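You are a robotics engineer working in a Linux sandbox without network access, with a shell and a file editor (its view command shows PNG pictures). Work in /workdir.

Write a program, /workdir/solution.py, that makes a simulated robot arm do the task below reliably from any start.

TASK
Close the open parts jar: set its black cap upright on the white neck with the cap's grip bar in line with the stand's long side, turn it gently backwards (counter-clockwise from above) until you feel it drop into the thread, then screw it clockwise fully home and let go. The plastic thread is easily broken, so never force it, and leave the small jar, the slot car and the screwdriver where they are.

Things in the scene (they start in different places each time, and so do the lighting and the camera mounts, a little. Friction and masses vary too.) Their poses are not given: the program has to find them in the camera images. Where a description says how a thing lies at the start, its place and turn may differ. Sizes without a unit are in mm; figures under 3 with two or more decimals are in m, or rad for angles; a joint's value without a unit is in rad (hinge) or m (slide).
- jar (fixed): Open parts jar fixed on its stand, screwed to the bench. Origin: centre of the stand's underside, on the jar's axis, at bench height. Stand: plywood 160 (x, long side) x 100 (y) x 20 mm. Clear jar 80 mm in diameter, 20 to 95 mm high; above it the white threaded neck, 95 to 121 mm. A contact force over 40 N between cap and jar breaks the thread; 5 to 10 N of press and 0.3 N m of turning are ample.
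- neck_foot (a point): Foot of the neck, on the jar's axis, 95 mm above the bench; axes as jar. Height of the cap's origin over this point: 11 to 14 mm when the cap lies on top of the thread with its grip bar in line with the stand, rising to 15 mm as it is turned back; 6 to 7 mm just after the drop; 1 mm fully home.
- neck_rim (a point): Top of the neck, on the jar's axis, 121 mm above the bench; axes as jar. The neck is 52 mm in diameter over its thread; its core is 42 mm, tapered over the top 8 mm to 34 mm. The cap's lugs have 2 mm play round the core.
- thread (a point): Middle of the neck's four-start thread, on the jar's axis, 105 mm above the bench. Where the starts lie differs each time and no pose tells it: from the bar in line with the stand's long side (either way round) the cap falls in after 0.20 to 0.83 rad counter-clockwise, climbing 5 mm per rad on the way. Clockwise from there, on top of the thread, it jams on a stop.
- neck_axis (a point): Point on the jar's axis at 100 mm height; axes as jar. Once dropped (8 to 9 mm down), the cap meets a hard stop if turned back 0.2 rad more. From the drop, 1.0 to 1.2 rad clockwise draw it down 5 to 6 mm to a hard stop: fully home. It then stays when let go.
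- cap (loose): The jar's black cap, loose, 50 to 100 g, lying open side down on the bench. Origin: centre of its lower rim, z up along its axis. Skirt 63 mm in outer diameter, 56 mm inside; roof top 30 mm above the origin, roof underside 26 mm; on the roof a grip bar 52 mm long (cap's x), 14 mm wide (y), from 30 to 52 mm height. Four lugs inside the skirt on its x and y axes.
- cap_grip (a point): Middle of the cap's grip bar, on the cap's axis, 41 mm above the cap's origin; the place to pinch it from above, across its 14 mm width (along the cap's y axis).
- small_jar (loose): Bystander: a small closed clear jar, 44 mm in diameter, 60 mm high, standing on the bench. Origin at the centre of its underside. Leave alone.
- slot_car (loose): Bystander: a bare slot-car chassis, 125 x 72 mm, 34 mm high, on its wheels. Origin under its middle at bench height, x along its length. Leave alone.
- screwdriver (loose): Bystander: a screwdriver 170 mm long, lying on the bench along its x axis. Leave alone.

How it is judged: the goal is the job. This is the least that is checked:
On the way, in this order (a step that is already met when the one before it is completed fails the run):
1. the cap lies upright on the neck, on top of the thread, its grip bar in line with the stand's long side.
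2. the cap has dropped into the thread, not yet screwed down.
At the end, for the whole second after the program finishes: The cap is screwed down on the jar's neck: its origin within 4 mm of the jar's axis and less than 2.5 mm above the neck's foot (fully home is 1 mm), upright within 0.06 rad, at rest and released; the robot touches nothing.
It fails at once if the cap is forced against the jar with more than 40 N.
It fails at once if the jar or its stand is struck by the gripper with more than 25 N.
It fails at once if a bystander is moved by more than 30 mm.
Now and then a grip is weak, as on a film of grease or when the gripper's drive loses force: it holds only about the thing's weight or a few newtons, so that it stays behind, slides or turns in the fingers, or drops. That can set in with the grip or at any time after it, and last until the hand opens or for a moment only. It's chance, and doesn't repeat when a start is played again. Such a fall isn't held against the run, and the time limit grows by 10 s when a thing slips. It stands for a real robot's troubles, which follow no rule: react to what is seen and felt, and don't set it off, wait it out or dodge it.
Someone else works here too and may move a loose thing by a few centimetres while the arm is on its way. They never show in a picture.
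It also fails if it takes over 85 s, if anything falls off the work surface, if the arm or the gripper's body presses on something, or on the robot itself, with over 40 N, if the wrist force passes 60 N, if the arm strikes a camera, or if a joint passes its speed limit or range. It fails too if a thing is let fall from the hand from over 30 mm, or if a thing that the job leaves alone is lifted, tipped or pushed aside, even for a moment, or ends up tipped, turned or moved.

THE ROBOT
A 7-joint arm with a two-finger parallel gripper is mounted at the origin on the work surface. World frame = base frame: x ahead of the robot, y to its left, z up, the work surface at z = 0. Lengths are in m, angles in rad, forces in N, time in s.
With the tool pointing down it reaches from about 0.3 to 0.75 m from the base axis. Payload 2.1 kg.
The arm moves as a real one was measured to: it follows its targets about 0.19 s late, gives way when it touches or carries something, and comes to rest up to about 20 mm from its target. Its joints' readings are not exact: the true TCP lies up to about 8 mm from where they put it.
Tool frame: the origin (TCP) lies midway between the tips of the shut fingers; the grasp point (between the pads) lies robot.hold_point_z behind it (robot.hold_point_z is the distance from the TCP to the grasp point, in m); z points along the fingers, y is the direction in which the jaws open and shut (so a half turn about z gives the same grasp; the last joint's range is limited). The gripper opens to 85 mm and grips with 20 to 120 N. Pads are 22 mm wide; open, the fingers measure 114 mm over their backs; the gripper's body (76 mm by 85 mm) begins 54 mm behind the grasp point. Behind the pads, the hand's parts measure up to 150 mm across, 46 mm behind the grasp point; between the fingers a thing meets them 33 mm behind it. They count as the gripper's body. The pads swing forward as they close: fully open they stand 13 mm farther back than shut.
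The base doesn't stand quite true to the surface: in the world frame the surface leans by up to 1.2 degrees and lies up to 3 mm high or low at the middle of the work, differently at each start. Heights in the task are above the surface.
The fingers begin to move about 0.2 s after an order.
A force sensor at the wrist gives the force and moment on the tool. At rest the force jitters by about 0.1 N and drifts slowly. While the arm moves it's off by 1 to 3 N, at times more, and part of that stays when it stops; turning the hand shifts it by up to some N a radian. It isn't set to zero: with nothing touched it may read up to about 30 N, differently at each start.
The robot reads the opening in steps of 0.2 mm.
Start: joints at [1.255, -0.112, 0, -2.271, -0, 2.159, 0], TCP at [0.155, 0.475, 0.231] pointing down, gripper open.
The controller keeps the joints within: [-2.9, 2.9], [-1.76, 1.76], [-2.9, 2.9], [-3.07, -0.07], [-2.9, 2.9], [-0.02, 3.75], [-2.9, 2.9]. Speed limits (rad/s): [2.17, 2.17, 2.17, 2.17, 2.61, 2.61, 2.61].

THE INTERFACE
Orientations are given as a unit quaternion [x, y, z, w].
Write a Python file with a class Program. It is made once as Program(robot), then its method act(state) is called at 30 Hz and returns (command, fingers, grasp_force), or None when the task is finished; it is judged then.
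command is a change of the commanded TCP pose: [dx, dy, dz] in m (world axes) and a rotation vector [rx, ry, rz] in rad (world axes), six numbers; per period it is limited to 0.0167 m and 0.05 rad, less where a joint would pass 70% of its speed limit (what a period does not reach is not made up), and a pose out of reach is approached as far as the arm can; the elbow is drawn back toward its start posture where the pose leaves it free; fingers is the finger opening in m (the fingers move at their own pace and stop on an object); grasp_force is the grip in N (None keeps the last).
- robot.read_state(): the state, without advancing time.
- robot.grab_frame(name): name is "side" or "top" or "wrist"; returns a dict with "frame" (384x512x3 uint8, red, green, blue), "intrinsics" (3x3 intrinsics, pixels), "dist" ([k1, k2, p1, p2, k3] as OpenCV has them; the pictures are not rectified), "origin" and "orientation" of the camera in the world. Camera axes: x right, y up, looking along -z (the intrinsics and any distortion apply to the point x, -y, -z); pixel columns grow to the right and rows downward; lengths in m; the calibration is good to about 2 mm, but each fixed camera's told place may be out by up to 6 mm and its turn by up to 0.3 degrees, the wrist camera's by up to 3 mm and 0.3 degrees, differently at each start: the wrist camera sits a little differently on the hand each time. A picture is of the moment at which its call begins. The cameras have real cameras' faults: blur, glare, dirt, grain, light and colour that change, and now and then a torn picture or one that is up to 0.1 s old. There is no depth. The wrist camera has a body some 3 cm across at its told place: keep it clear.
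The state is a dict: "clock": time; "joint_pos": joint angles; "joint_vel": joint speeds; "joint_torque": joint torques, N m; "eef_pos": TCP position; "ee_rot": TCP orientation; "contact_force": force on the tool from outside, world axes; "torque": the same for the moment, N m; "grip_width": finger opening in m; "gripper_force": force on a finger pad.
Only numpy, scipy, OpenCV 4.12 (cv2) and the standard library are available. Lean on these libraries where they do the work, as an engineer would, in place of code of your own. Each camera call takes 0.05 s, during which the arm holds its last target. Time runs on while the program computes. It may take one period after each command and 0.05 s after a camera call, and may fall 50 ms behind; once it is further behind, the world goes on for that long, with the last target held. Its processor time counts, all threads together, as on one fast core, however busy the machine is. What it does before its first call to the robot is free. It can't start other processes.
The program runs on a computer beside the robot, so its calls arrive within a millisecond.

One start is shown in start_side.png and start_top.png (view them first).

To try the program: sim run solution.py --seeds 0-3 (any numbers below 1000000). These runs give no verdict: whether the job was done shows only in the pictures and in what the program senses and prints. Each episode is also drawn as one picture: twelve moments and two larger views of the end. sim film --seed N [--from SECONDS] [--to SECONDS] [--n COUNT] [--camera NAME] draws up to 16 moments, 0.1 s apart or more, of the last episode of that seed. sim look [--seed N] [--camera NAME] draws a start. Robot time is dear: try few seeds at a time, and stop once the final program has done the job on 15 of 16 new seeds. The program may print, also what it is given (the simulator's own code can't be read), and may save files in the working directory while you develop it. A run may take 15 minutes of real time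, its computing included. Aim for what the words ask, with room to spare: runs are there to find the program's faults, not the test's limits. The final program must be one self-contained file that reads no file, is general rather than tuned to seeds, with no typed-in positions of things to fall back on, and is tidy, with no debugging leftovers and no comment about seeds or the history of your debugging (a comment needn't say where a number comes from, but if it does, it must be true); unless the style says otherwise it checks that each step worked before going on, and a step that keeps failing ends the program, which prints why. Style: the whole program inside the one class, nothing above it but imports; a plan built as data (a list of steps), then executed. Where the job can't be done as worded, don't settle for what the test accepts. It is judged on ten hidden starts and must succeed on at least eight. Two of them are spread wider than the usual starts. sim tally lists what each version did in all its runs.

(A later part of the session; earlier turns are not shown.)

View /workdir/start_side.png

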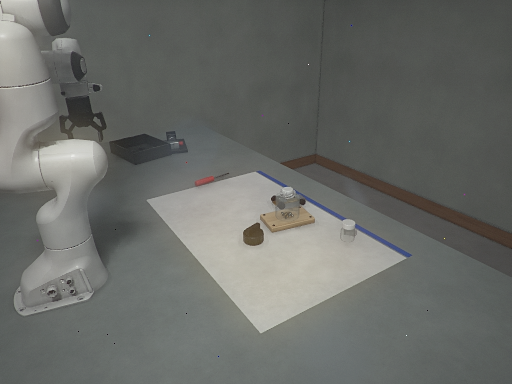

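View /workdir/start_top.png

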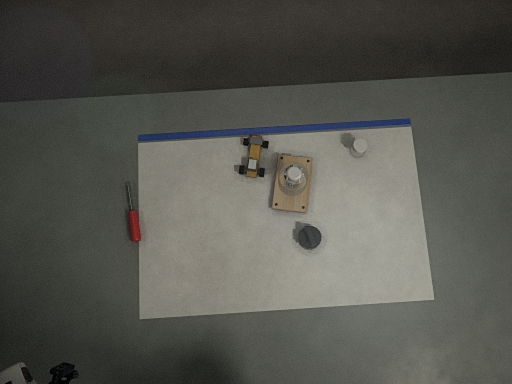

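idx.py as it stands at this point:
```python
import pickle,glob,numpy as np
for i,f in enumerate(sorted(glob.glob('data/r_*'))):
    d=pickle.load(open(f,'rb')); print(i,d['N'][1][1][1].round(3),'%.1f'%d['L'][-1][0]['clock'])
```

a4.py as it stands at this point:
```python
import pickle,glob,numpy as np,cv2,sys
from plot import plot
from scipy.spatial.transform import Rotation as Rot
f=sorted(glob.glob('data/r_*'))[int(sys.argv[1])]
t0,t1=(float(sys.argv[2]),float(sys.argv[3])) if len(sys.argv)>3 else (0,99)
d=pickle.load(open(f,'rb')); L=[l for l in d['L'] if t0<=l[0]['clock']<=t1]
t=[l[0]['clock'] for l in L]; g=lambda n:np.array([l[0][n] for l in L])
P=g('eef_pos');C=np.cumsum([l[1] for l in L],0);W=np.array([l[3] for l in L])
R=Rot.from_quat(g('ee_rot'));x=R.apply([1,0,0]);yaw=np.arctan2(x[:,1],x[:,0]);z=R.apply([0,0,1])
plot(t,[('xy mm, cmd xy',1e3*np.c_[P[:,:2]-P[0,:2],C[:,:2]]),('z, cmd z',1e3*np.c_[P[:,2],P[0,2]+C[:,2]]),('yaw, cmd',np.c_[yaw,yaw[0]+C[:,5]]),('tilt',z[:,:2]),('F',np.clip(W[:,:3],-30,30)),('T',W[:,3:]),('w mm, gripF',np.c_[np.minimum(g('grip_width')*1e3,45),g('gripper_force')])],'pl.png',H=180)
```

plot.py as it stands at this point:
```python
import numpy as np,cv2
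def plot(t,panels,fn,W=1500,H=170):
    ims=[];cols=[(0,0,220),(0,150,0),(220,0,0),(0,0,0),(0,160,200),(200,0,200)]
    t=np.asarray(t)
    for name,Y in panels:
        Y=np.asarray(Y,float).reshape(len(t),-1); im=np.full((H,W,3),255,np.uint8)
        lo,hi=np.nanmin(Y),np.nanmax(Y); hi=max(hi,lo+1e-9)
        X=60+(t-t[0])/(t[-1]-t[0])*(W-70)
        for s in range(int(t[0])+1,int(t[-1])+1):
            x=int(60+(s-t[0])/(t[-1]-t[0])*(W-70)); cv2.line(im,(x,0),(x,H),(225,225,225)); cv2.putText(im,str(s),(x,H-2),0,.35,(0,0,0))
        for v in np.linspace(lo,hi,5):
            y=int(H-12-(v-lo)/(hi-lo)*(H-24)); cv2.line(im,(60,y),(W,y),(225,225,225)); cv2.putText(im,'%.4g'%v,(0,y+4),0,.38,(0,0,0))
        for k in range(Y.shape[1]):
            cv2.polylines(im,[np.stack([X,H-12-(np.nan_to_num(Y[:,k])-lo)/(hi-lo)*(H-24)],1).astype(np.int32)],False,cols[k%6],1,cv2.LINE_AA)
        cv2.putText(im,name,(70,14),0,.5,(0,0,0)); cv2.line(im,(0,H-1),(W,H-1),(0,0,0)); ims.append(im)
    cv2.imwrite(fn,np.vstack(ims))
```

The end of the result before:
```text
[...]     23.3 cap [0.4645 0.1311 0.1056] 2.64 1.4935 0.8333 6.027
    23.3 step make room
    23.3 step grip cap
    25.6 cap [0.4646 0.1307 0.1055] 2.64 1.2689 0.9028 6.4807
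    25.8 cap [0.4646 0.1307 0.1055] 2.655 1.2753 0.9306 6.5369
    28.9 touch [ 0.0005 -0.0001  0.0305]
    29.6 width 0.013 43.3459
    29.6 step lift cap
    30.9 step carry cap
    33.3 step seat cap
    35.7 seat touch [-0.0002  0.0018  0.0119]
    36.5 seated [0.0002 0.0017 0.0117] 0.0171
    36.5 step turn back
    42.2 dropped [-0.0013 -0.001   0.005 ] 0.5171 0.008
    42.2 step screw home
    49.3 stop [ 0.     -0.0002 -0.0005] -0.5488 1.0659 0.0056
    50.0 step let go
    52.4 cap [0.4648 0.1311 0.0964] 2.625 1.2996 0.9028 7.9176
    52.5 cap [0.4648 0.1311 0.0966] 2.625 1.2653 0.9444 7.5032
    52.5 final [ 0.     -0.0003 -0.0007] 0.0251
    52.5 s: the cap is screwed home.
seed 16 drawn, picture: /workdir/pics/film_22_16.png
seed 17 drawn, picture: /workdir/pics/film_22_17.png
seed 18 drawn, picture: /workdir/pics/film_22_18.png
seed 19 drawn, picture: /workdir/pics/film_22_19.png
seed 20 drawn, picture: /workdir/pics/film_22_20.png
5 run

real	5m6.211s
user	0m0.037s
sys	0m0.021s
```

```bash
cd /workdir; python3 idx.py | tail -5; sed -n '/seed 16: ran/,/seed 17/p' o2.txt | grep held | head -20; i=$(python3 idx.py | tail -5 | grep '0.563' | cut -d' ' -f1); python3 a4.py $i 24 46; sim film --seed 18 --from 20 --to 36 --n 12 --camera wrist
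```

View /workdir/pl.png

```text
13 [ 0.655  0.025 -0.101] 49.8
14 [ 0.575  0.195 -0.381] 47.9
15 [ 0.56  -0.008 -0.101] 55.8
16 [ 0.543  0.12  -0.311] 71.0
17 [0.46  0.127 0.039] 52.5
    16.6 held [-0.0009  0.0004  0.0304] 0.95
    18.3 held [-0.001   0.0004  0.03  ] 0.95
    20.5 held [-0.0008  0.0003  0.031 ] 0.8667
    25.5 held [-0.0009  0.0004  0.0312] 0.8667
    31.0 held [-0.0027  0.0004  0.0308] 0.8833
    31.0 held [-0.0027  0.0005  0.0308] 0.9
    31.0 held [-0.0027  0.0004  0.0309] 0.8833
    32.2 held [-0.0027  0.0004  0.0308] 0.9
    34.6 held [-0.0029  0.001   0.0306] 0.8667
    38.3 held [-0.0033  0.0004  0.0315] 0.8667
    38.3 held [-0.0033  0.0004  0.0314] 0.8667
    38.3 held [-0.0033  0.0004  0.0315] 0.8667
    44.8 held [-0.0033  0.0004  0.0308] 0.9167
    44.8 held [-0.0033  0.0004  0.0308] 0.9167
picture: /workdir/pics/part_0_18.png
Traceback (most recent call last):
  File "/workdir/a4.py", line 4, in <module>
    f=sorted(glob.glob('data/r_*'))[int(sys.argv[1])]
      ~~~~~~~~~~~~~~~~~~~~~~~~~~~~~^^^^^^^^^^^^^^^^^^
IndexError: list index out of range
```

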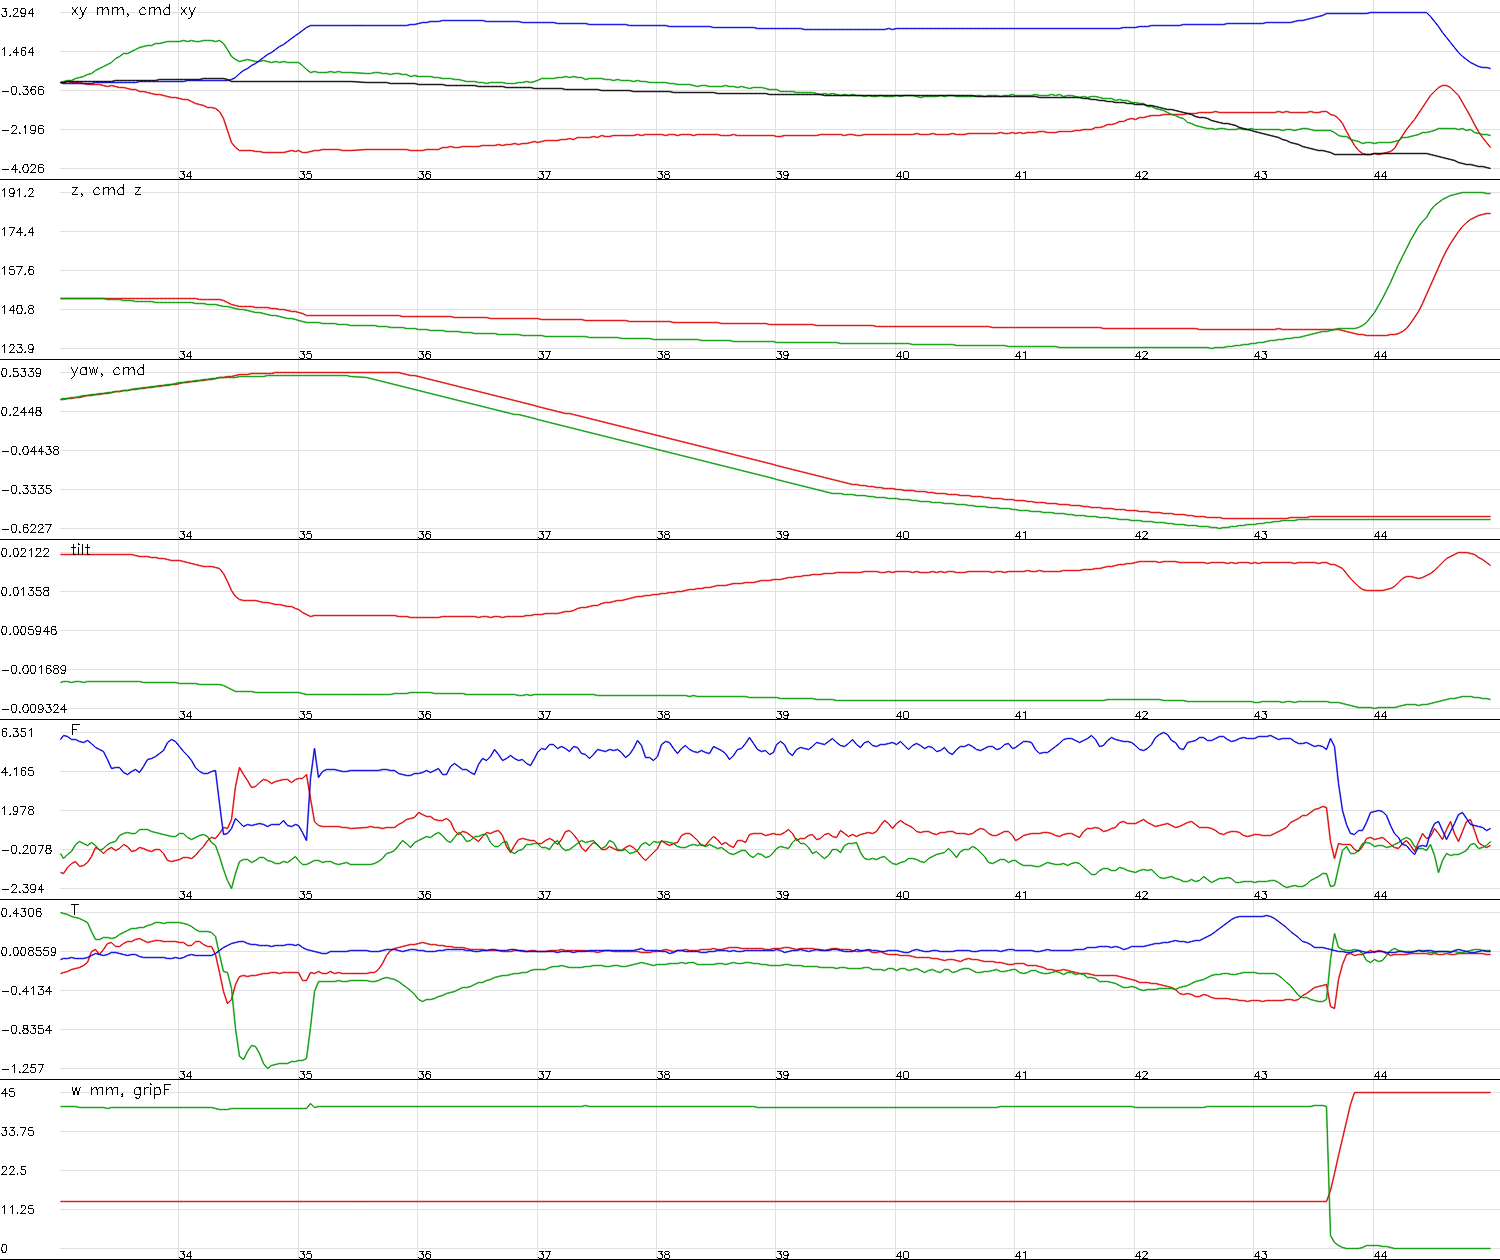

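```bash
cd /workdir; python3 a4.py 15 20 46
```

View /workdir/pl.png

View /workdir/pics/part_0_18.png

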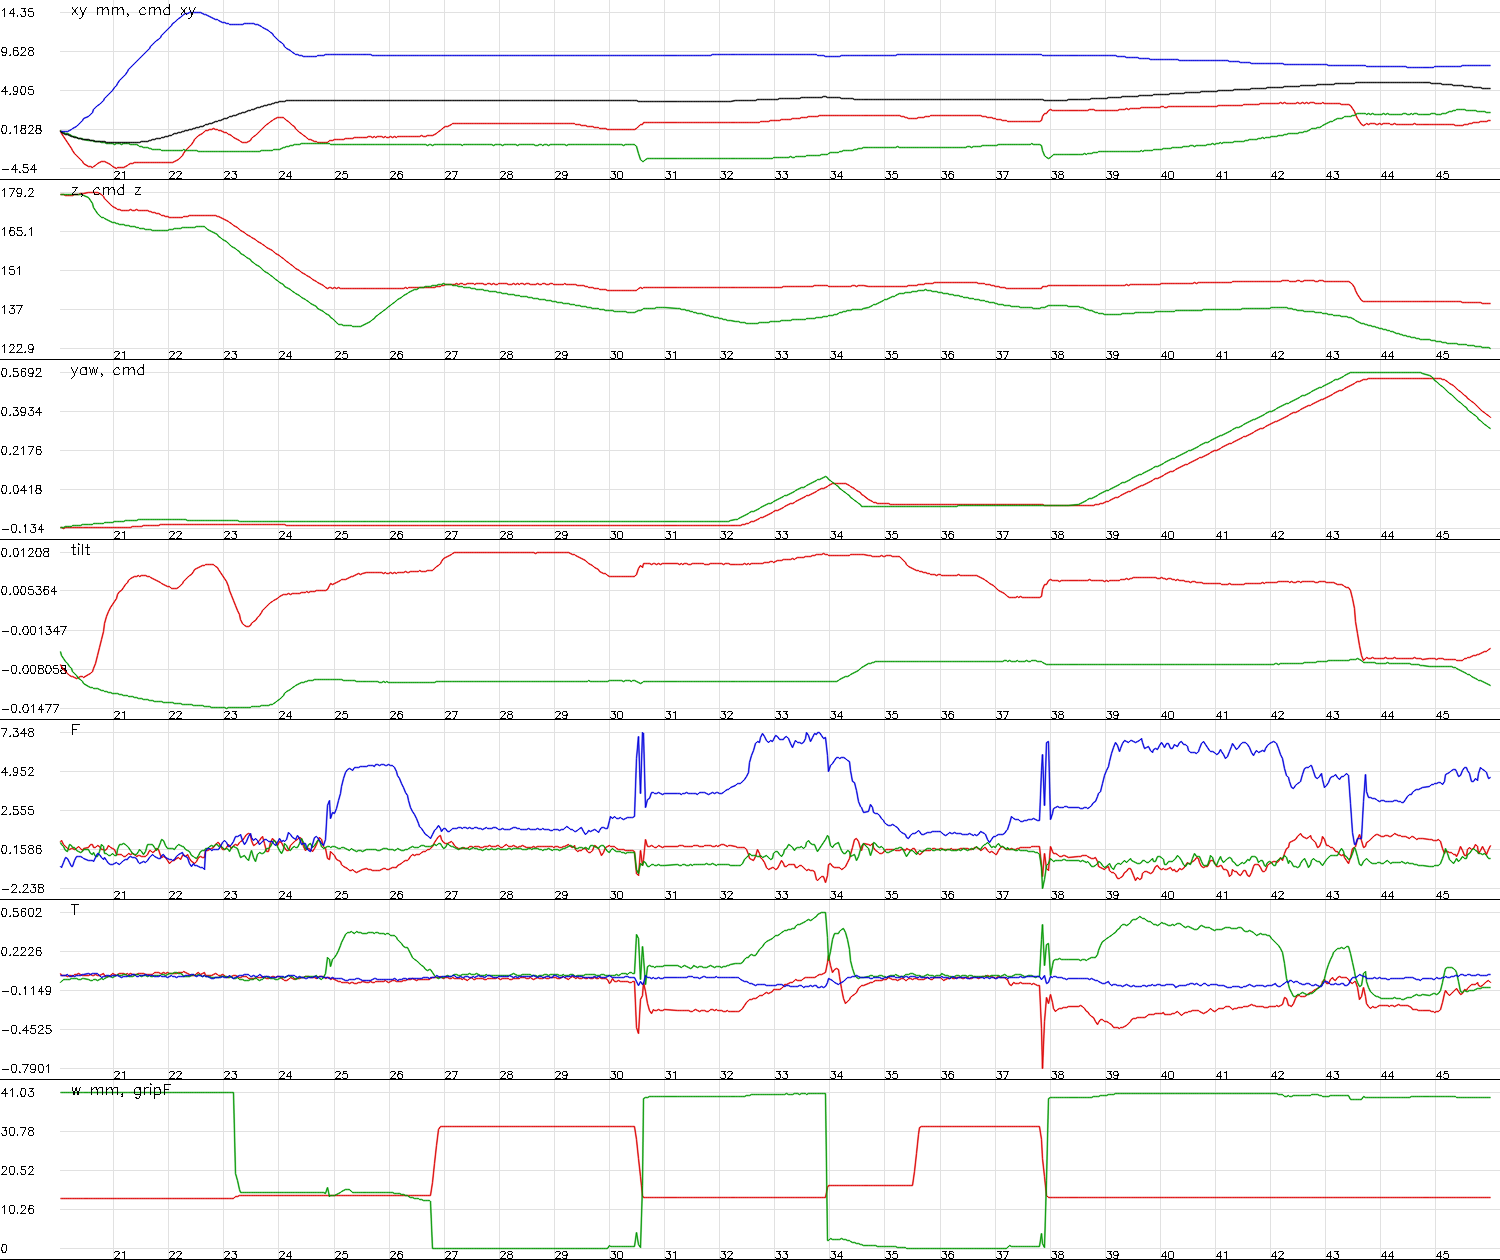

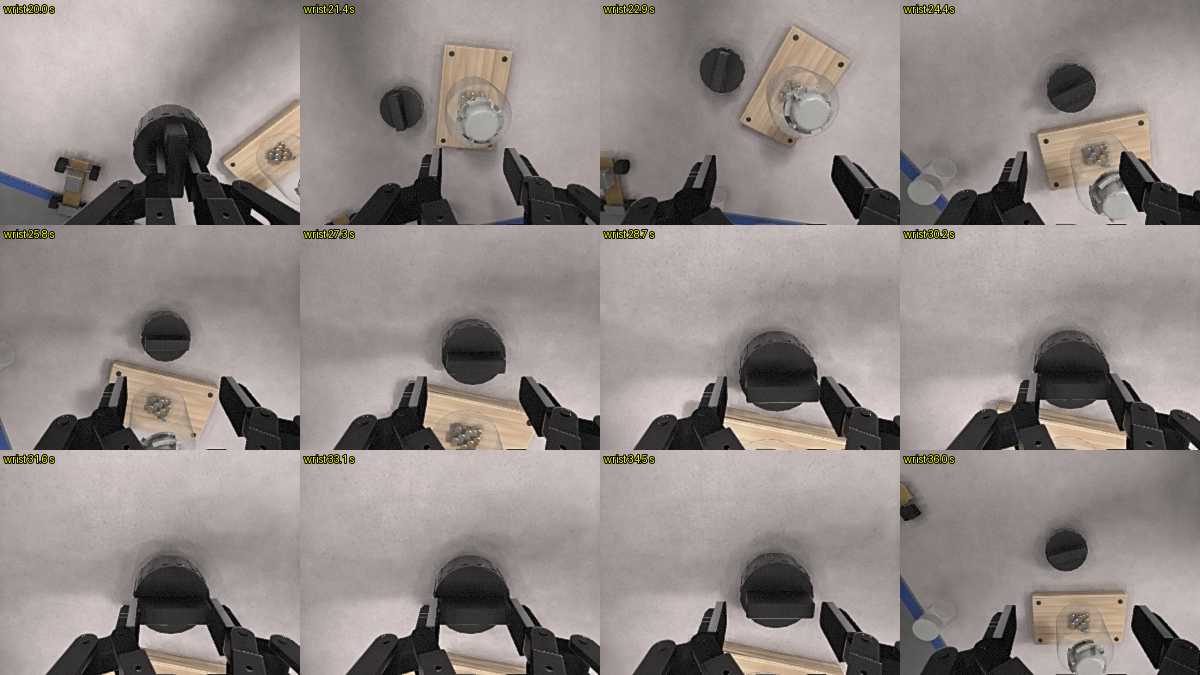

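```bash
cd /workdir; cat > a6.py <<'E'
import pickle,glob,numpy as np,sys
from plot import plot
from scipy.spatial.transform import Rotation as Rot
T=[];Z=[];Y=[]
for f in sorted(glob.glob('data/r_*'))[int(sys.argv[1]):]:
    d=pickle.load(open(f,'rb'));L=d['L'];t=np.array([l[0]['clock'] for l in L])
    st=[n[0] for n in d['N'] if n[1][0]=='stop']
    if not st: continue
    ts=st[-1];tt=np.arange(-7,1.5,1/30);W=np.array([l[3] for l in L])
    x=Rot.from_quat([l[0]['ee_rot'] for l in L]).apply([1,0,0]);yaw=np.arctan2(x[:,1],x[:,0])
    T.append(np.interp(tt+ts,t,W[:,5]));z=np.interp(tt+ts,t,[l[0]['eef_pos'][2] for l in L]);Z.append(1e3*(z-z[210]));y=np.interp(tt+ts,t,yaw);Y.append(y-y[210])
    tb=[n[0] for n in d['N'] if n[1][:2]==('step','turn back')][0];m=(t>tb)&(t<ts+1)
    print('peakTz %.2f min %.2f maxF %.1f maxlat %.1f'%(W[m,5].max(),W[m,5].min(),np.linalg.norm(W[m,:3],axis=1).max(),np.linalg.norm(W[m,:2],axis=1).max()))
plot(tt+7,[('Tz',np.array(T).T),('z',np.clip(np.array(Z).T,-1,2)),('yaw',np.clip(np.array(Y).T,-1,.1))],'pl.png',H=350)
E
python3 a6.py 2
```

View /workdir/pl.png

```text
peakTz 0.40 min -0.14 maxF 11.4 maxlat 4.6
peakTz 0.40 min -0.10 maxF 11.0 maxlat 4.7
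peakTz 0.40 min -0.13 maxF 8.3 maxlat 2.9
peakTz 0.39 min -0.09 maxF 7.9 maxlat 2.9
peakTz 0.41 min -0.13 maxF 8.9 maxlat 3.7
peakTz 0.38 min -0.12 maxF 10.1 maxlat 4.9
peakTz 0.41 min -0.11 maxF 9.2 maxlat 3.5
peakTz 0.40 min -0.09 maxF 10.9 maxlat 4.9
peakTz 0.40 min -0.14 maxF 10.0 maxlat 3.1
peakTz 0.39 min -0.11 maxF 9.9 maxlat 4.4
peakTz 0.40 min -0.08 maxF 11.3 maxlat 5.0
peakTz 0.36 min -0.11 maxF 12.2 maxlat 5.8
peakTz 0.41 min -0.20 maxF 11.2 maxlat 4.8
peakTz 0.38 min -0.10 maxF 7.5 maxlat 2.7
peakTz 0.39 min -0.09 maxF 8.9 maxlat 4.3
peakTz 0.40 min -0.13 maxF 10.7 maxlat 3.9
```

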